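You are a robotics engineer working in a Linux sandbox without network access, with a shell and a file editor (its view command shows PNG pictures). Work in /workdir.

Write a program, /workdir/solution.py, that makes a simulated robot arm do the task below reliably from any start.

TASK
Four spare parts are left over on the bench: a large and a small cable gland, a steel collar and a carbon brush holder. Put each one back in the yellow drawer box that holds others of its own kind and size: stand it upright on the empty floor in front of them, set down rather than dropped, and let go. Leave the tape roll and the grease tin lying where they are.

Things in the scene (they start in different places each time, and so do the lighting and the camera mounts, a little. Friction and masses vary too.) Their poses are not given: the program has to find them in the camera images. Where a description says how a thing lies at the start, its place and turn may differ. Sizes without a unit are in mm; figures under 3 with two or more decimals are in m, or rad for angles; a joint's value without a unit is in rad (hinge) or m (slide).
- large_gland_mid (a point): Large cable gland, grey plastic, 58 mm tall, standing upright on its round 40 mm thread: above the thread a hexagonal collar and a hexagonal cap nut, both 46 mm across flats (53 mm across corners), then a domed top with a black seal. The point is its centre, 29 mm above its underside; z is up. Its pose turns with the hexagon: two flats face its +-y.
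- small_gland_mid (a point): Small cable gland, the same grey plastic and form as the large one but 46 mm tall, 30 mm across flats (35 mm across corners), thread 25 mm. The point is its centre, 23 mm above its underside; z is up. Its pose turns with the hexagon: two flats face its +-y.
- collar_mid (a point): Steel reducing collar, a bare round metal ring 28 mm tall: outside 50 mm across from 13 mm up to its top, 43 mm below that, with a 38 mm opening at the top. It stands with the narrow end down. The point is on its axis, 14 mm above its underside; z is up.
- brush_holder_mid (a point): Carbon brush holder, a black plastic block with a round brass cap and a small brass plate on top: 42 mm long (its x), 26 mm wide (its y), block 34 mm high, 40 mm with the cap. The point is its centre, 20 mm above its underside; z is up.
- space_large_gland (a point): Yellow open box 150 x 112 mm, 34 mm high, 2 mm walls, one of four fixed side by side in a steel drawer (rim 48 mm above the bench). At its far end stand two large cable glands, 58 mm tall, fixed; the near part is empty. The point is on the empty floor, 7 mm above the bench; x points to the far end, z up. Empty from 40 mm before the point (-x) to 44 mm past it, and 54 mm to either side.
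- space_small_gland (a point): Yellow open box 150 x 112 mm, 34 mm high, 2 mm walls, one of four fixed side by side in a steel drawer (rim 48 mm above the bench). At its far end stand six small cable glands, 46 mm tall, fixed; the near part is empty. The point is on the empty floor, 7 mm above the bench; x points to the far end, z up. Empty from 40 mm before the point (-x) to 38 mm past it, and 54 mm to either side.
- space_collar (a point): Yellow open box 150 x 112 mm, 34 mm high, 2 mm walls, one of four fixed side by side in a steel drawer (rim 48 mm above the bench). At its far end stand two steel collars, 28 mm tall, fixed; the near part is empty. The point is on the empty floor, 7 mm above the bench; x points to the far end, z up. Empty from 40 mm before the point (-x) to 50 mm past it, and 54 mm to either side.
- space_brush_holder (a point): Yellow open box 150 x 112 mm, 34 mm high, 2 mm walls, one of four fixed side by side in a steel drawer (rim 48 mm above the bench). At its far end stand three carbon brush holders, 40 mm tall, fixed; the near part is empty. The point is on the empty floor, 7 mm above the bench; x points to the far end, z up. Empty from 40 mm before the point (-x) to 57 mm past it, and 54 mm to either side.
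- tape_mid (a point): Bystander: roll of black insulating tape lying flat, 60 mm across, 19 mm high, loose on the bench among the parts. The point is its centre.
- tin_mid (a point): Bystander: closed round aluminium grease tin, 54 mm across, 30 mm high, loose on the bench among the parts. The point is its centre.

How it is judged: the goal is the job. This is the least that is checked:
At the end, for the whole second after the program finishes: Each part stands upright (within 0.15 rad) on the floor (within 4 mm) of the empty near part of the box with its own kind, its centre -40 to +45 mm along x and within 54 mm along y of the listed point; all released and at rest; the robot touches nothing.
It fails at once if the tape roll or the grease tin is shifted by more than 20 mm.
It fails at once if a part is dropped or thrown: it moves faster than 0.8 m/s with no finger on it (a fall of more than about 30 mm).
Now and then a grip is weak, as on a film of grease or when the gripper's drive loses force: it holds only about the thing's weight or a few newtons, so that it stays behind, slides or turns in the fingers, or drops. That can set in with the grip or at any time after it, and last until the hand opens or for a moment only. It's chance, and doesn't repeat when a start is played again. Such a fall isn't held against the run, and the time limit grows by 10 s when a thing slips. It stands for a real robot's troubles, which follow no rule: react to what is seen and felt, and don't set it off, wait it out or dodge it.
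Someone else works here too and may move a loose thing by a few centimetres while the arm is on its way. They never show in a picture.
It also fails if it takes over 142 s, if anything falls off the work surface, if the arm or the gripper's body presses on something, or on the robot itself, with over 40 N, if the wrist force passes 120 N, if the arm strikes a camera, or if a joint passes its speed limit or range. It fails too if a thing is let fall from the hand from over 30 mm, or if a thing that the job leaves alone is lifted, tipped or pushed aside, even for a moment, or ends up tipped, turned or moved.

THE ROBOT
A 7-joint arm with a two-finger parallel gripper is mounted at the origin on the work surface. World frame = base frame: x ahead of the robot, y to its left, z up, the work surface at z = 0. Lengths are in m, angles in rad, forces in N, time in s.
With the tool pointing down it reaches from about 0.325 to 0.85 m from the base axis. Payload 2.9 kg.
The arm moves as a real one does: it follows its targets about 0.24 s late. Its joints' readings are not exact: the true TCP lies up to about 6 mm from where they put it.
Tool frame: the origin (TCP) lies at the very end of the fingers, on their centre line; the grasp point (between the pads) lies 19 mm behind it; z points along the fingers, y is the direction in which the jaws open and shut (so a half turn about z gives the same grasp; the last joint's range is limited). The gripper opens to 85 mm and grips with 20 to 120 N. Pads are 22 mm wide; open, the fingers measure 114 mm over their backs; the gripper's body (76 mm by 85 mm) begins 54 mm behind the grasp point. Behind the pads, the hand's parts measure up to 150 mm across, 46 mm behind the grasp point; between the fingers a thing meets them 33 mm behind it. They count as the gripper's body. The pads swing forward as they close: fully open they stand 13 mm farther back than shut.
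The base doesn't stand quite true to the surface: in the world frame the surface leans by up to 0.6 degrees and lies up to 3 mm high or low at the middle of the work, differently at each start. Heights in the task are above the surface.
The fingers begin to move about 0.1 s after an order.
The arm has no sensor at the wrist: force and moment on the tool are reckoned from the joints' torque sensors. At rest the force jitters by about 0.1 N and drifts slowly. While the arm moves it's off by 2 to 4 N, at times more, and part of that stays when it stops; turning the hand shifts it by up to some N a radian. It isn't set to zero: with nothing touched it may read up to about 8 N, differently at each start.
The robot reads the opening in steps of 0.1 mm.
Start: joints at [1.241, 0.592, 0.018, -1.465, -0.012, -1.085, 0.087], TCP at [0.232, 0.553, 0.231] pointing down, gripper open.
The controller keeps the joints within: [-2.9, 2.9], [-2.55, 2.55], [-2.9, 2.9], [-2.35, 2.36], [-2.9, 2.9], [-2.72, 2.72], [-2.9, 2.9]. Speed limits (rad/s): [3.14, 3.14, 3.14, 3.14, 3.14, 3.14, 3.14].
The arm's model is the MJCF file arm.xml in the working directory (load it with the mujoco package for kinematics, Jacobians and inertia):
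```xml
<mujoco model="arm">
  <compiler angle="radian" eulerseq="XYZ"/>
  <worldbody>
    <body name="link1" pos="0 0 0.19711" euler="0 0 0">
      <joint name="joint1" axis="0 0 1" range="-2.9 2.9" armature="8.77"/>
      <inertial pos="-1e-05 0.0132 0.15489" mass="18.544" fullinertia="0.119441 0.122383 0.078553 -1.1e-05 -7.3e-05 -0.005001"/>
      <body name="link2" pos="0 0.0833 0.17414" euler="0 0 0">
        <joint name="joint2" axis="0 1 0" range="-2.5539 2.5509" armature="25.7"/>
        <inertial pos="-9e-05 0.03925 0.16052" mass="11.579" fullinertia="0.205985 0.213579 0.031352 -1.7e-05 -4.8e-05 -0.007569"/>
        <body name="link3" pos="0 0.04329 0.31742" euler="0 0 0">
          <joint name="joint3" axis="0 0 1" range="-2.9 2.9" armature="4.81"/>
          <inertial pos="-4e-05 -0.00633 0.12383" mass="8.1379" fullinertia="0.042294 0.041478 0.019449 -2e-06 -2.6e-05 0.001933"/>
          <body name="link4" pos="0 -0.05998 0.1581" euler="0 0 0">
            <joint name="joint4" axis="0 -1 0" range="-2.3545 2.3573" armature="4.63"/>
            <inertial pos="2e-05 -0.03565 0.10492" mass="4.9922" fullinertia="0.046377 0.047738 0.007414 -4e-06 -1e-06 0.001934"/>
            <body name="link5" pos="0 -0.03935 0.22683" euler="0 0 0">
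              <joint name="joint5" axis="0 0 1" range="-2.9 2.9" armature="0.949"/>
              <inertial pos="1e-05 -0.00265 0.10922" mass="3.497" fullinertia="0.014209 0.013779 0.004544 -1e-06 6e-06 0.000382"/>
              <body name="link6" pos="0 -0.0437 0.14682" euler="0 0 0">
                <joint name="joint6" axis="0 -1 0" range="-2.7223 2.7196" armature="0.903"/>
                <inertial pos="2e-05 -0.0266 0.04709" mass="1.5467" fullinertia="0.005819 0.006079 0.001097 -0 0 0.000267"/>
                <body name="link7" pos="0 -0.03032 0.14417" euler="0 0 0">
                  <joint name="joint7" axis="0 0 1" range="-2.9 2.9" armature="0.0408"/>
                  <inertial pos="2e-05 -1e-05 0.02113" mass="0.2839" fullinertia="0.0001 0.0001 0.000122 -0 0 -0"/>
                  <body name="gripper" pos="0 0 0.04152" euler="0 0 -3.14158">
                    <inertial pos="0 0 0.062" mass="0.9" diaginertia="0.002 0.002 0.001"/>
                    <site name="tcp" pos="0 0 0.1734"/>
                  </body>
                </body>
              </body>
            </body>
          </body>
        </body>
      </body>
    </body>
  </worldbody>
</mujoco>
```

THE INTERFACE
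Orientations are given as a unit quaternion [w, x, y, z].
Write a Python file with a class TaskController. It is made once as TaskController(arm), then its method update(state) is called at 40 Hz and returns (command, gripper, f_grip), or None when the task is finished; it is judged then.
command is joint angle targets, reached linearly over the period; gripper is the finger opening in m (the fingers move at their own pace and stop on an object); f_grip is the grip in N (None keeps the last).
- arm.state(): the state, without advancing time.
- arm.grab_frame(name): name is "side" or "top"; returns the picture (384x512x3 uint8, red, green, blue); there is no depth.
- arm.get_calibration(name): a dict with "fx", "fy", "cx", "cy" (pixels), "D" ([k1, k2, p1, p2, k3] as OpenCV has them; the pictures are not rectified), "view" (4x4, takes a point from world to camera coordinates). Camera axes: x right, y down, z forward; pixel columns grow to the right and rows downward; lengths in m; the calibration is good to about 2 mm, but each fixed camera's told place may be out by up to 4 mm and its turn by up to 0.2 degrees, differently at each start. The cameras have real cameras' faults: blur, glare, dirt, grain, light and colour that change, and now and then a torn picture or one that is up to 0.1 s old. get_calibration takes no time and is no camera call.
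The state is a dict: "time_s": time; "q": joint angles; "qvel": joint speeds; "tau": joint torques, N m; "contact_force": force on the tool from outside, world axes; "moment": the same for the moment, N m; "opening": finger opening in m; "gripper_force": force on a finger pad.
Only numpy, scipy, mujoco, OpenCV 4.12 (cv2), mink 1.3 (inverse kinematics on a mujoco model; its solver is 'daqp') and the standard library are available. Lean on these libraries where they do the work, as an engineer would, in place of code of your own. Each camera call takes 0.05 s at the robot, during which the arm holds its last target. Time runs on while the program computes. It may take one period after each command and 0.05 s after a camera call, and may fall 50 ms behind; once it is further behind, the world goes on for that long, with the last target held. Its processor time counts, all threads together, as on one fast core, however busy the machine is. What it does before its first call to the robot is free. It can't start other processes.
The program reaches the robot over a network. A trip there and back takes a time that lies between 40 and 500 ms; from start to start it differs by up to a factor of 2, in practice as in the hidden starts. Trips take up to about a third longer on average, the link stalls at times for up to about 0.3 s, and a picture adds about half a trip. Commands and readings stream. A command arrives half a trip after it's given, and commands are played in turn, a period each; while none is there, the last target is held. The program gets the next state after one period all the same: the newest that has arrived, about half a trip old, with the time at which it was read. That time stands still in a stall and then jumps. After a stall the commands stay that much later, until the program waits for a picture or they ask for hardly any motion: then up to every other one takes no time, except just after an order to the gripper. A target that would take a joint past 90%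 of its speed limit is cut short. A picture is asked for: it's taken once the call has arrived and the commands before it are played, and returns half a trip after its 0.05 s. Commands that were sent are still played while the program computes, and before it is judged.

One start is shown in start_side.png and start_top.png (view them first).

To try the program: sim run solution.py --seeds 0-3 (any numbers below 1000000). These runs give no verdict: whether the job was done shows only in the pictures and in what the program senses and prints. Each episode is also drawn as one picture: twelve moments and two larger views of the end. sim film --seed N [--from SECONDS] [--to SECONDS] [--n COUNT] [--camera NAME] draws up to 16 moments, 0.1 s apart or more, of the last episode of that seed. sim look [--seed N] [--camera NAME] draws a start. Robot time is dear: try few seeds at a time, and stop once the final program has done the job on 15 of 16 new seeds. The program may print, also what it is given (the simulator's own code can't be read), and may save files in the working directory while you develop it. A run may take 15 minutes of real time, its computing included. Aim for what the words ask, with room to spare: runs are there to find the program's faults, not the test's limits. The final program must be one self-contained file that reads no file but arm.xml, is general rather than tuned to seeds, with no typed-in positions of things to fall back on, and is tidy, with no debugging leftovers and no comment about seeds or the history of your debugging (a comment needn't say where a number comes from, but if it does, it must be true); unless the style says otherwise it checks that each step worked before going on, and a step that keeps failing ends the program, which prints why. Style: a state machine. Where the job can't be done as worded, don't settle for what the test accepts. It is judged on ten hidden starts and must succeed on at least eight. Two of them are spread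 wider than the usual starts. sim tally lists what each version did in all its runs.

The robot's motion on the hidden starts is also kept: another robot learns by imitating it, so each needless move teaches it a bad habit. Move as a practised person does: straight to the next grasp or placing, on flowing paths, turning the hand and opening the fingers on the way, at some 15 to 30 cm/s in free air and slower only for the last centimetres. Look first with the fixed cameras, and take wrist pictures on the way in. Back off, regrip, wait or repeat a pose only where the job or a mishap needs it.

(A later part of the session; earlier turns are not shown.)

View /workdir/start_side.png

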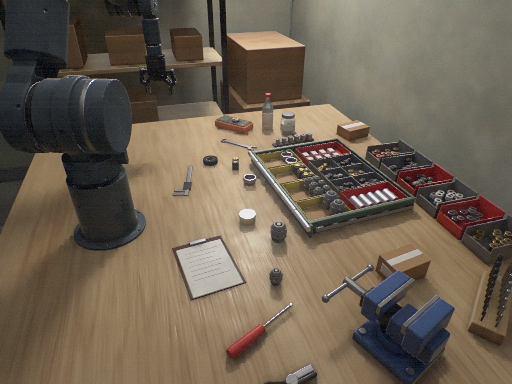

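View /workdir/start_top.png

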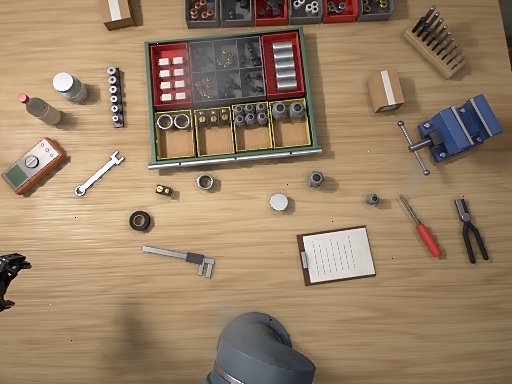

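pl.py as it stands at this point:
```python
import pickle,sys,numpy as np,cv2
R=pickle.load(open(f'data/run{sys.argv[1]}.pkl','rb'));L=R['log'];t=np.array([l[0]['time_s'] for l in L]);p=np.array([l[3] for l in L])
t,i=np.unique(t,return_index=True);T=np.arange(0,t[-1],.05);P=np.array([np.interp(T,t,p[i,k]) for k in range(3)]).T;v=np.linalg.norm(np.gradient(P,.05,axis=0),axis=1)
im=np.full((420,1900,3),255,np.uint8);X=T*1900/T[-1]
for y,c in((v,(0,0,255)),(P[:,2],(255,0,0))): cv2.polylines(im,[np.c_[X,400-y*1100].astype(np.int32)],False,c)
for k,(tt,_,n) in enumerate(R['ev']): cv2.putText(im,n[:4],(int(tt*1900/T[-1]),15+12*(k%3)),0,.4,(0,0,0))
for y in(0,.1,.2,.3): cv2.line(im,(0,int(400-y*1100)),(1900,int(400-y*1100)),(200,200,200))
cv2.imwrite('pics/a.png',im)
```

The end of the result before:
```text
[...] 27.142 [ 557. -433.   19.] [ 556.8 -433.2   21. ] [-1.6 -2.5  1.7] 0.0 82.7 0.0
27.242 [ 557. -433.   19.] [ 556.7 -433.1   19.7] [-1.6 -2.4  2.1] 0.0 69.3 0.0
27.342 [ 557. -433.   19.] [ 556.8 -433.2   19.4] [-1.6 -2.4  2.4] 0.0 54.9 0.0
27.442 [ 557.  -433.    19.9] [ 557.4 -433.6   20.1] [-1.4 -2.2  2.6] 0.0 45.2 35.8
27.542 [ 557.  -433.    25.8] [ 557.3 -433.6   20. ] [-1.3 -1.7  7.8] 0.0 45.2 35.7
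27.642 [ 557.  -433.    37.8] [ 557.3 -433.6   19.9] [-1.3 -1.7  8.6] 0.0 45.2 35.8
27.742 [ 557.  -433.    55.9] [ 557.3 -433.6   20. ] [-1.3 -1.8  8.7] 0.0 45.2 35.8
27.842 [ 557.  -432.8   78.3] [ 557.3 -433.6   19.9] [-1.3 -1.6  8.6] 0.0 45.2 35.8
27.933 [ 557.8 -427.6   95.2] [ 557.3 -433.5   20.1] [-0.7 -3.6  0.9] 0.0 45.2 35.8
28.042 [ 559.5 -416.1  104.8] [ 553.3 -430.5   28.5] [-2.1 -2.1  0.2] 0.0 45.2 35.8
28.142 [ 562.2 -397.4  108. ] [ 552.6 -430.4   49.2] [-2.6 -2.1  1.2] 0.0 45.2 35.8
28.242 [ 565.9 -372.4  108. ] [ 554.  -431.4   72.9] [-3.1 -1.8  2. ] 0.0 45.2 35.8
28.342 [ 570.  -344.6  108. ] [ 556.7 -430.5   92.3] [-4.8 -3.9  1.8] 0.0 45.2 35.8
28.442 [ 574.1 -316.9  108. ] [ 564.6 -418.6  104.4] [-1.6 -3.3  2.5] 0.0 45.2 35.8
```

```bash
cd /workdir && md5sum solution.py && sim run solution.py --seeds 108-111 && sim run solution.py --seeds 112-115
```

```text
5109f381aa19a943d7229776cea699a0  solution.py
seed 108: ran (31.32 s, 1.18 s of it while the program computed)
  peaks (forces smoothed over 0.04 s; joint_speed as a share of its limit): {'wrist_N': 41.19, 'joint_speed': 0.28}; upsets: ['large_gland was moved 27 mm at 3.0 s']
  printed:
    Done: all four parts stand in their boxes.
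seed 109: ran (32.46 s, 1.15 s of it while the program computed)
  peaks (forces smoothed over 0.04 s; joint_speed as a share of its limit): {'wrist_N': 48.27, 'joint_speed': 0.27}
  printed:
    Done: all four parts stand in their boxes.
seed 110: ran (33.11 s, 1.21 s of it while the program computed)
  peaks (forces smoothed over 0.04 s; joint_speed as a share of its limit): {'wrist_N': 44.32, 'joint_speed': 0.28}
  printed:
    Done: all four parts stand in their boxes.
seed 111: ran (29.58 s, 1.19 s of it while the program computed)
  peaks (forces smoothed over 0.04 s; joint_speed as a share of its limit): {'wrist_N': 26.21, 'joint_speed': 0.52}
  printed:
    Done: all four parts stand in their boxes.
seed 108 drawn, picture: /workdir/pics/film_42_108.png
seed 109 drawn, picture: /workdir/pics/film_42_109.png
seed 110 drawn, picture: /workdir/pics/film_42_110.png
seed 111 drawn, picture: /workdir/pics/film_42_111.png
4 run
seed 112: ran (33.5 s, 1.18 s of it while the program computed)
  peaks (forces smoothed over 0.04 s; joint_speed as a share of its limit): {'wrist_N': 48.64, 'joint_speed': 0.3}
  printed:
    Done: all four parts stand in their boxes.
seed 113: ran (33.93 s, 1.22 s of it while the program computed)
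  peaks (forces smoothed over 0.04 s; joint_speed as a share of its limit): {'wrist_N': 23.76, 'joint_speed': 0.42}
  printed:
    Done: all four parts stand in their boxes.
seed 114: ran (33.26 s, 1.23 s of it while the program computed)
  peaks (forces smoothed over 0.04 s; joint_speed as a share of its limit): {'wrist_N': 30.72, 'joint_speed': 0.25}
  printed:
    Done: all four parts stand in their boxes.
seed 115: ran (35.59 s, 1.27 s of it while the program computed)
  peaks (forces smoothed over 0.04 s; joint_speed as a share of its limit): {'wrist_N': 24.35, 'joint_speed': 0.37}
  printed:
    Done: all four parts stand in their boxes.
seed 112 drawn, picture: /workdir/pics/film_46_112.png
seed 113 drawn, picture: /workdir/pics/film_46_113.png
seed 114 drawn, picture: /workdir/pics/film_46_114.png
seed 115 drawn, picture: /workdir/pics/film_46_115.png
4 run
```

```bash
cd /workdir && cat > ends.py <<'E'
import cv2,glob,sys,numpy as np
rows=[]
for s in sys.argv[1:]:
    im=cv2.imread(sorted(glob.glob(f'pics/film_*_{s}.png'),key=lambda f:int(f.split('_')[1]))[-1])[675:]
    a=cv2.resize(im[90:290,140:460],None,fx=1.5,fy=1.5,interpolation=cv2.INTER_CUBIC);b=cv2.resize(im[140:340,820:1100],None,fx=1.5,fy=1.5,interpolation=cv2.INTER_CUBIC)
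    r=np.hstack([a,b]);cv2.putText(r,s,(5,22),0,.8,(0,0,255),2);rows.append(r)
cv2.imwrite('pics/a.png',np.vstack([np.hstack(rows[i:i+2]) for i in range(0,len(rows),2)]))
E
python3 ends.py 108 109 110 111 112 113 114 115
```

View /workdir/pics/a.png

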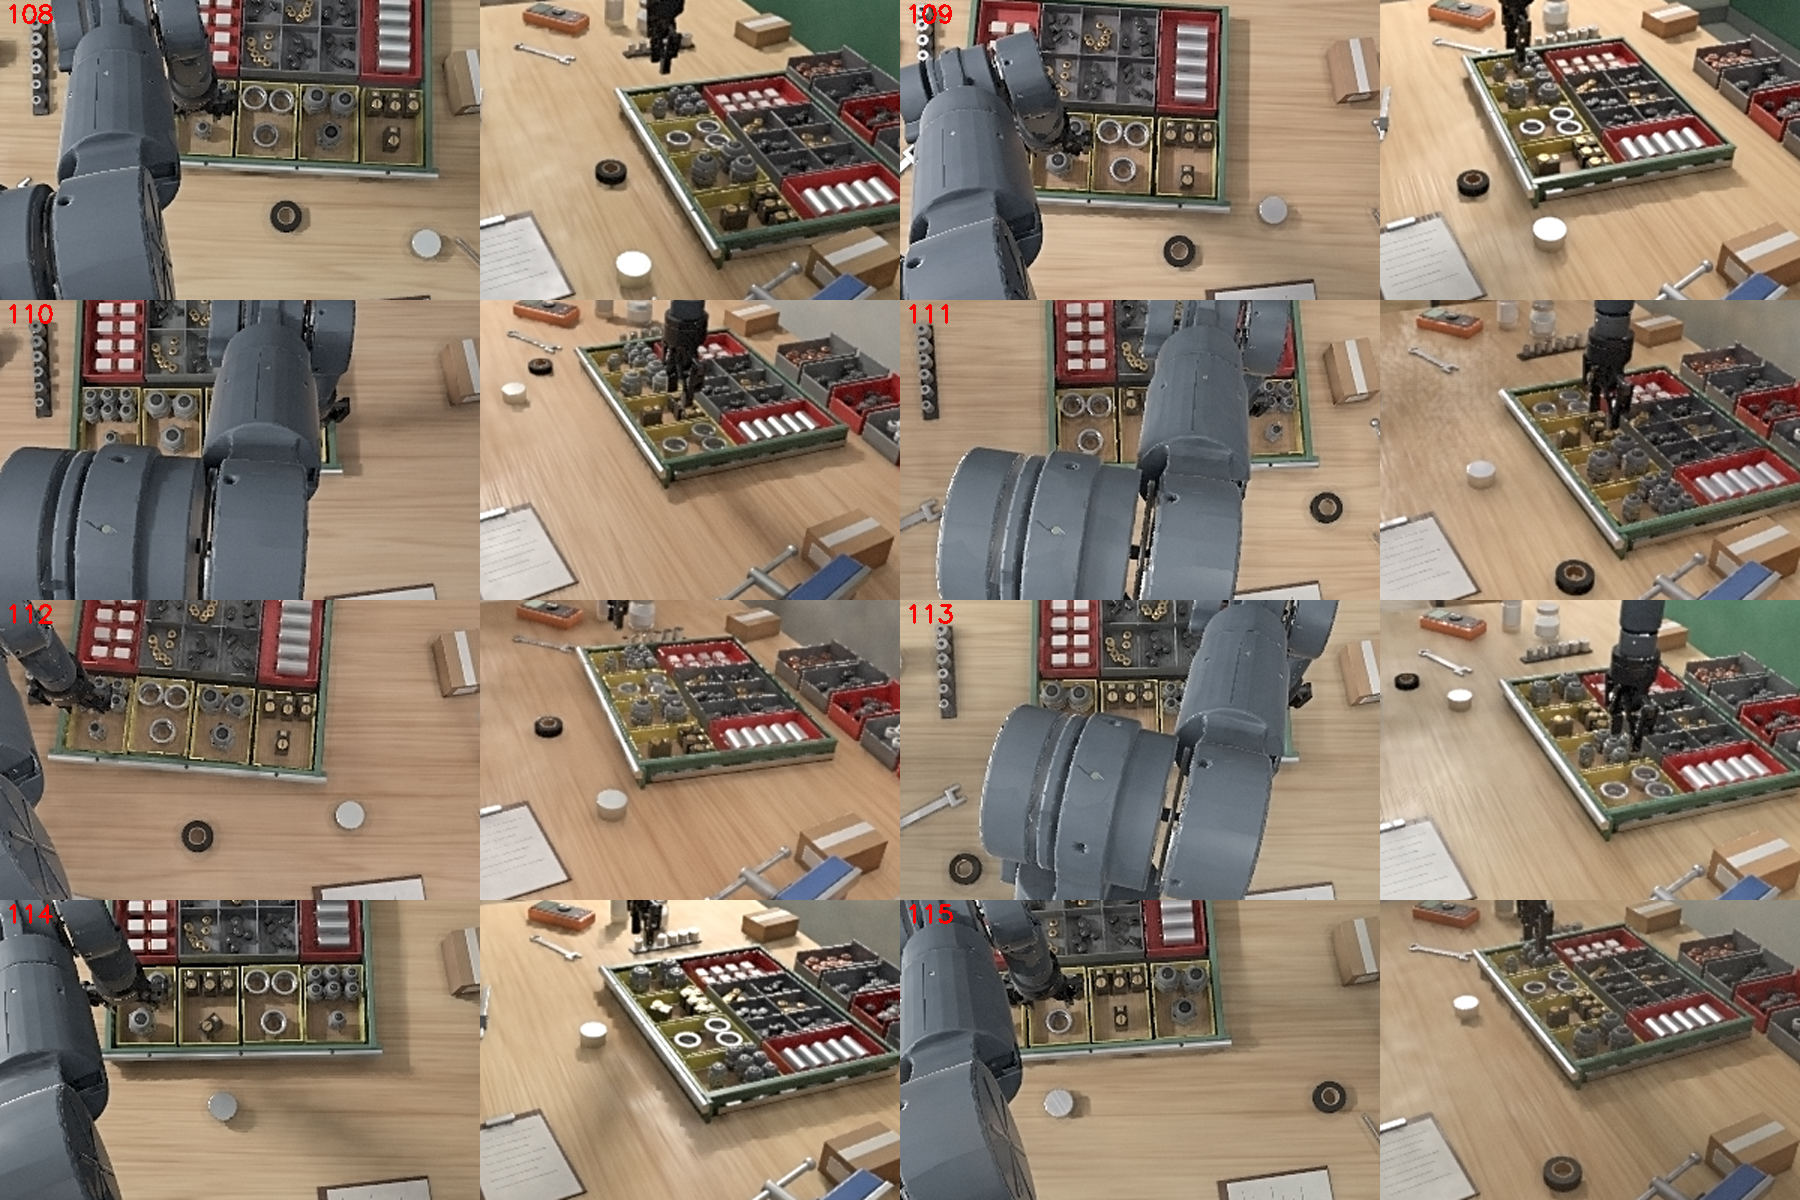

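```bash
cd /workdir && sim run solution.py --seeds 116-119 && sim run solution.py --seeds 120-123 && python3 ends.py 116 117 118 119 120 121 122 123
```

View /workdir/pics/a.png

```text
seed 116: ran (31.85 s, 1.19 s of it while the program computed)
  peaks (forces smoothed over 0.04 s; joint_speed as a share of its limit): {'wrist_N': 31.28, 'joint_speed': 0.46}
  printed:
    Done: all four parts stand in their boxes.
seed 117: ran (33.25 s, 1.29 s of it while the program computed)
  peaks (forces smoothed over 0.04 s; joint_speed as a share of its limit): {'wrist_N': 31.35, 'joint_speed': 0.46}; upsets: ['large_gland was moved 29 mm at 8.8 s']
  printed:
    Done: all four parts stand in their boxes.
seed 118: ran (32.2 s, 1.27 s of it while the program computed)
  peaks (forces smoothed over 0.04 s; joint_speed as a share of its limit): {'wrist_N': 31.87, 'joint_speed': 0.45}; upsets: ['large_gland was moved 15 mm at 3.3 s']
  printed:
    Done: all four parts stand in their boxes.
seed 119: ran (39.67 s, 1.65 s of it while the program computed)
  peaks (forces smoothed over 0.04 s; joint_speed as a share of its limit): {'wrist_N': 30.92, 'joint_speed': 0.32}; upsets: ['large_gland was moved 27 mm at 3.3 s']
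  printed:
    Done: all four parts stand in their boxes.
seed 116 drawn, picture: /workdir/pics/film_50_116.png
seed 117 drawn, picture: /workdir/pics/film_50_117.png
seed 118 drawn, picture: /workdir/pics/film_50_118.png
seed 119 drawn, picture: /workdir/pics/film_50_119.png
4 run
seed 120: ran (30.47 s, 1.28 s of it while the program computed)
  peaks (forces smoothed over 0.04 s; joint_speed as a share of its limit): {'wrist_N': 20.94, 'joint_speed': 0.3}
  printed:
    Done: all four parts stand in their boxes.
seed 121: ran (30.26 s, 1.12 s of it while the program computed)
  peaks (forces smoothed over 0.04 s; joint_speed as a share of its limit): {'wrist_N': 29.62, 'joint_speed': 0.52}; upsets: ['large_gland was moved 15 mm at 3.5 s']
  printed:
    Done: all four parts stand in their boxes.
seed 122: ran (33.8 s, 1.17 s of it while the program computed)
  peaks (forces smoothed over 0.04 s; joint_speed as a share of its limit): {'wrist_N': 31.65, 'joint_speed': 0.27}; upsets: ['large_gland was moved 25 mm at 3.2 s']
  printed:
    Done: all four parts stand in their boxes.
seed 123: ran (31.42 s, 1.17 s of it while the program computed)
  peaks (forces smoothed over 0.04 s; joint_speed as a share of its limit): {'wrist_N': 20.24, 'joint_speed': 0.32}; upsets: ['large_gland was moved 18 mm at 2.5 s']
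  printed:
    Done: all four parts stand in their boxes.
seed 120 drawn, picture: /workdir/pics/film_54_120.png
seed 121 drawn, picture: /workdir/pics/film_54_121.png
seed 122 drawn, picture: /workdir/pics/film_54_122.png
seed 123 drawn, picture: /workdir/pics/film_54_123.png
4 run
```

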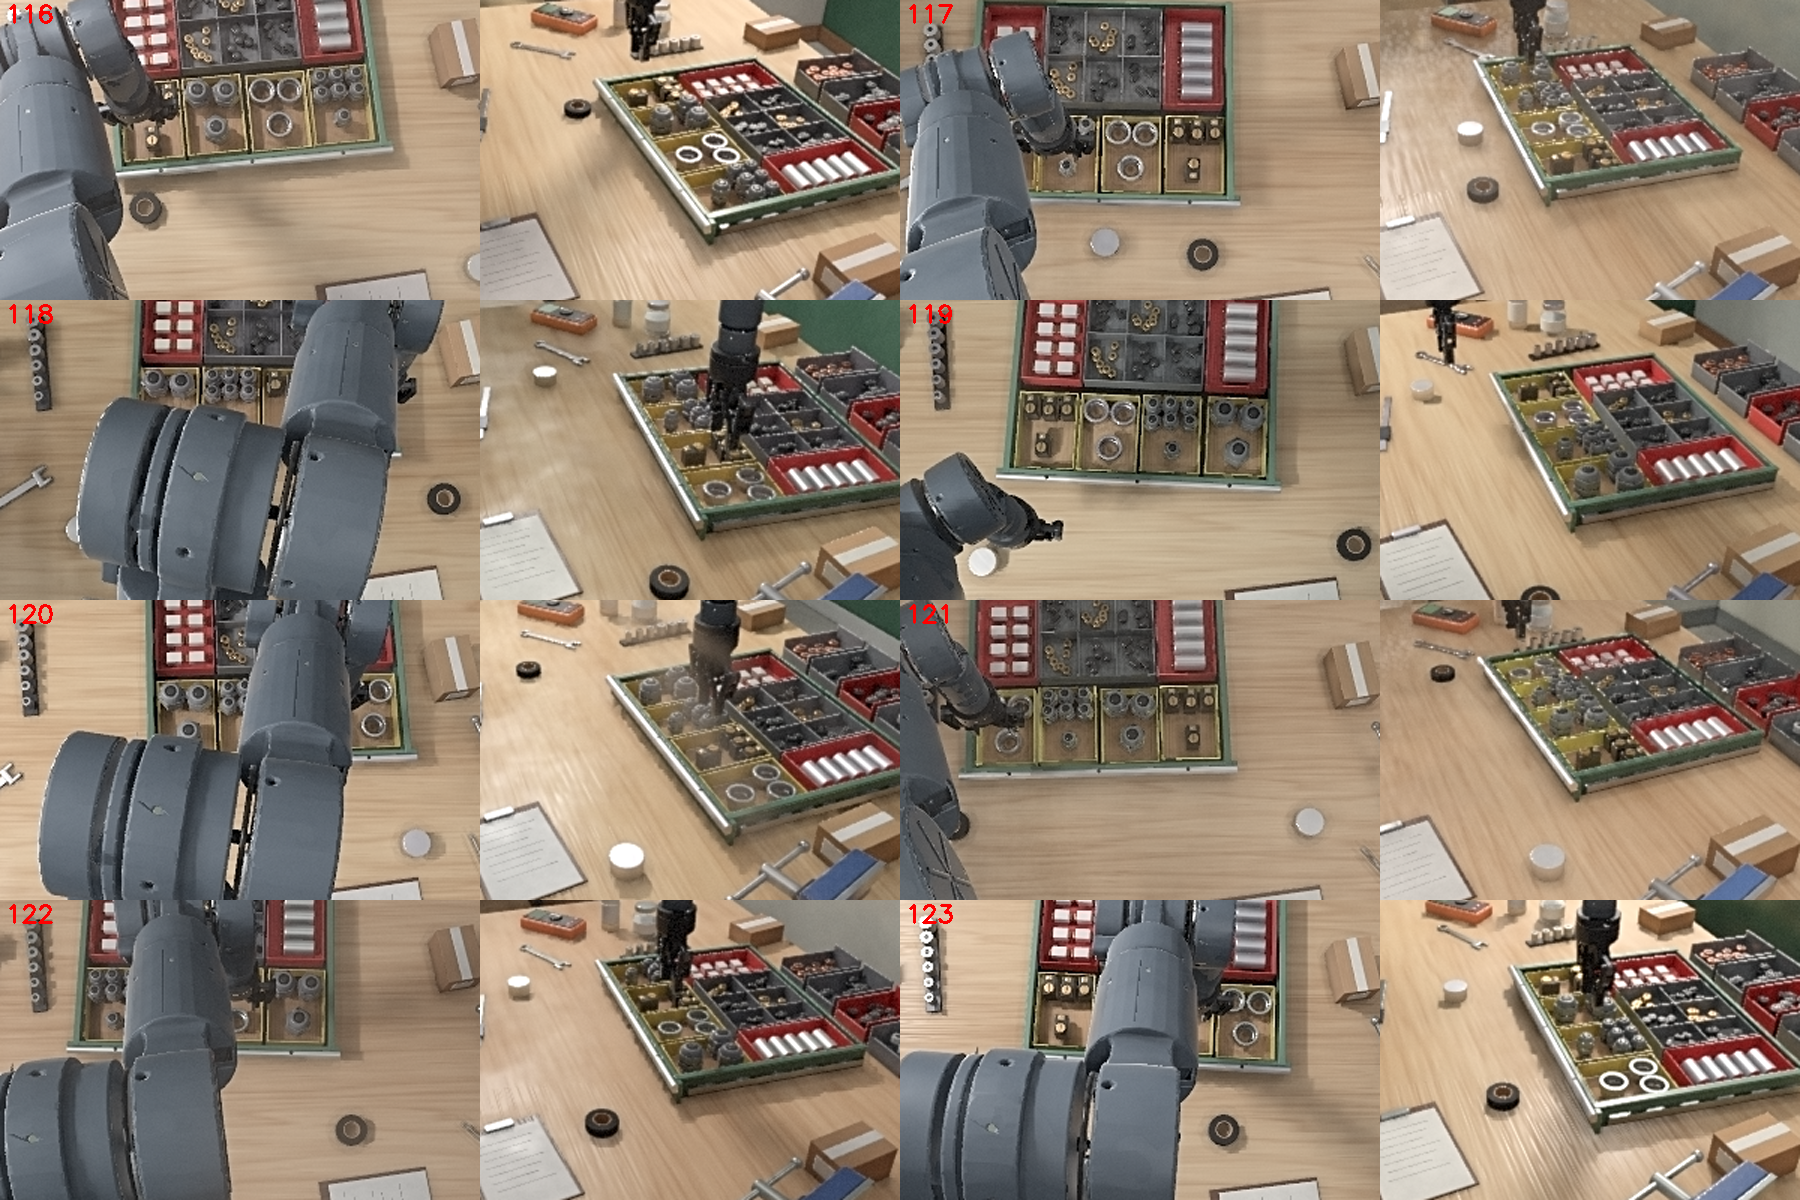

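View /workdir/pics/film_50_119.png

```bash
cd /workdir && md5sum solution.py; sim tally; grep -n -i "print(\|seed\|open(\|pickle\|debug" solution.py; awk 'length>120' solution.py; python3 -m pyflakes solution.py 2>&1 | head
```

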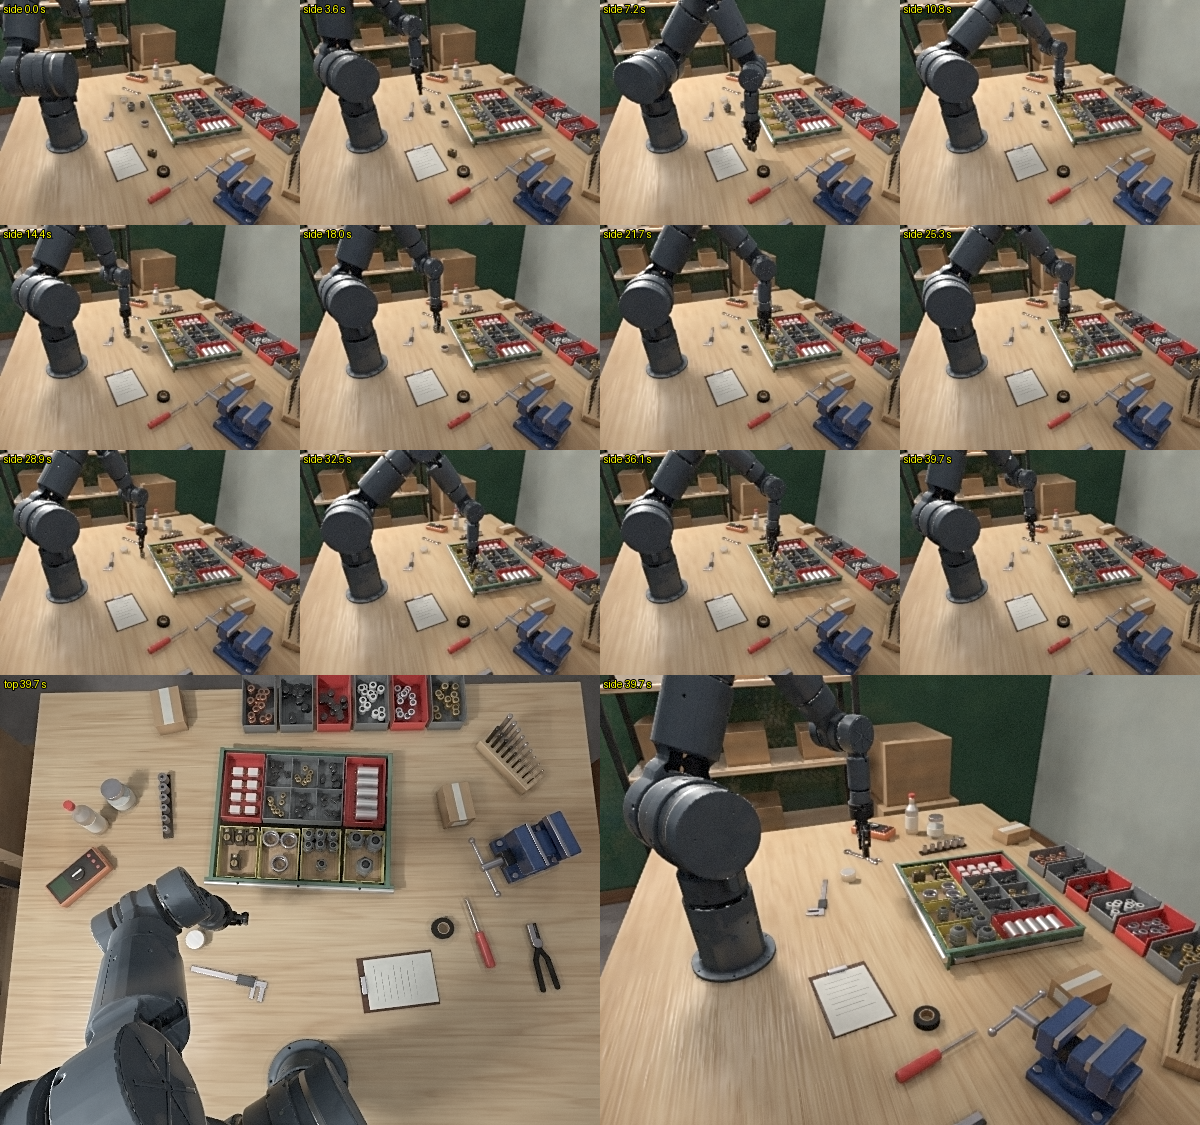

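```text
5109f381aa19a943d7229776cea699a0  solution.py
version 1, cap.py: 6 runs, on seeds 0-5; peak wrist force 1 N, highest fall 0 mm, largest shift of a thing to be left alone 0 mm
version 2, dev.py: 2 runs, on seeds 0-1; peak wrist force 34 N, highest fall 0 mm, largest shift of a thing to be left alone 0 mm
version 3, dev.py: 4 runs, on seeds 0-3; peak wrist force 55 N, highest fall 0 mm, largest shift of a thing to be left alone 0 mm
version 4, devdrop.py: 2 runs, on seeds 4-5; peak wrist force 71 N, highest fall 52 mm, largest shift of a thing to be left alone 0 mm
version 5, dev.py: 8 runs, on seeds 10-17; peak wrist force 56 N, highest fall 0 mm, largest shift of a thing to be left alone 0 mm
version 6, devdrop.py: 2 runs, on seeds 4-5; peak wrist force 46 N, highest fall 53 mm, largest shift of a thing to be left alone 36 mm
version 7, devdrop2.py: 2 runs, on seeds 6-7; peak wrist force 123 N, highest fall 49 mm, largest shift of a thing to be left alone 0 mm
version 8, devdrop2.py: 2 runs, on seeds 6-7; peak wrist force 55 N, highest fall 39 mm, largest shift of a thing to be left alone 0 mm
version 9, solution.py: 8 runs, on seeds 100-107; peak wrist force 124 N, highest fall 0 mm, largest shift of a thing to be left alone 0 mm
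version 10, dev.py: 1 runs, on seeds 104; peak wrist force 125 N, highest fall 0 mm, largest shift of a thing to be left alone 0 mm
version 11, dev.py: 1 runs, on seeds 104; peak wrist force 54 N, highest fall 0 mm, largest shift of a thing to be left alone 0 mm
version 12, solution.py as it stands: 16 runs, on seeds 108-123; peak wrist force 49 N, highest fall 13 mm, largest shift of a thing to be left alone 0 mm
1015:        print(f"Stopped: {reason}.")
1352:        print("Done: all four parts stand in their boxes.")
```

```bash
cd /workdir && sim film --seed 119 --from 29.5 --to 35.5 --n 16 --camera side
```

```text
picture: /workdir/pics/part_2_119.png
```

View /workdir/pics/part_2_119.png

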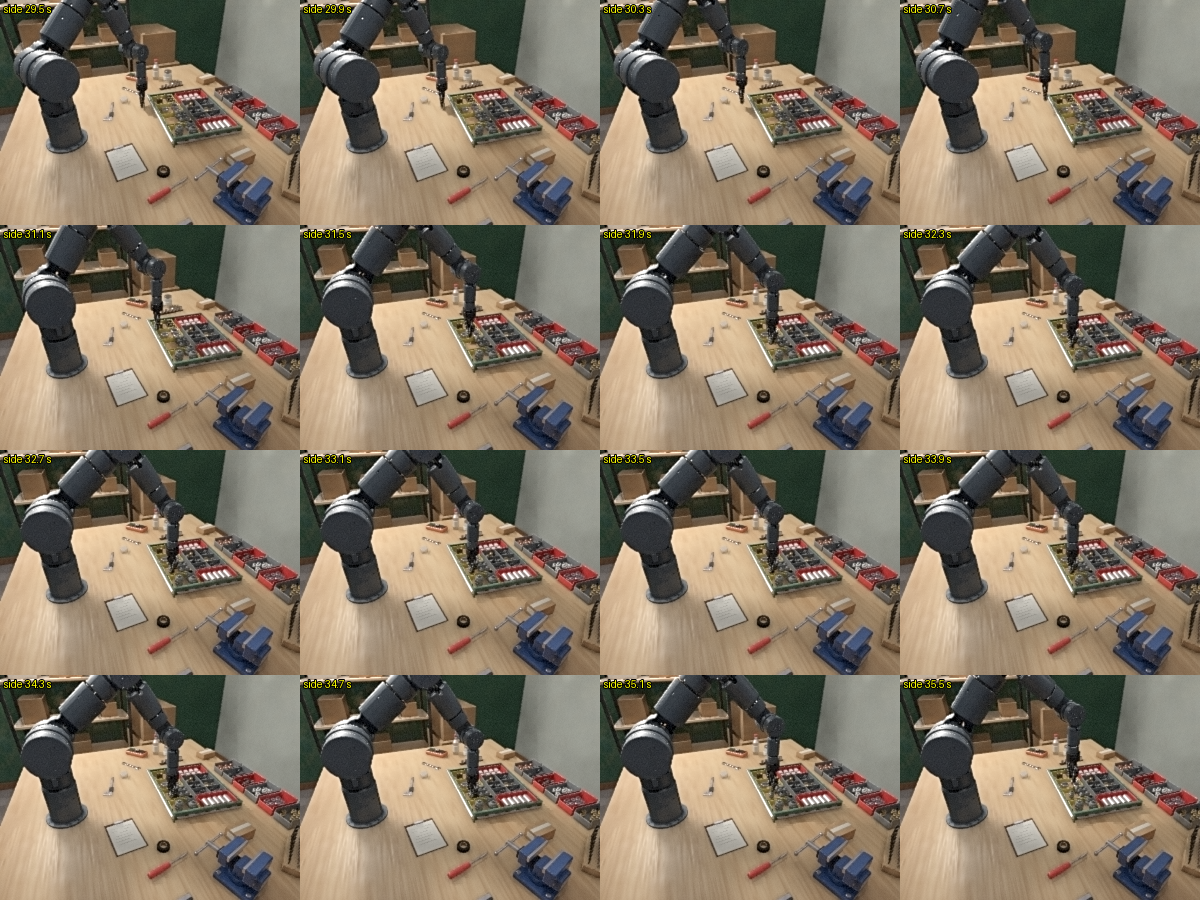

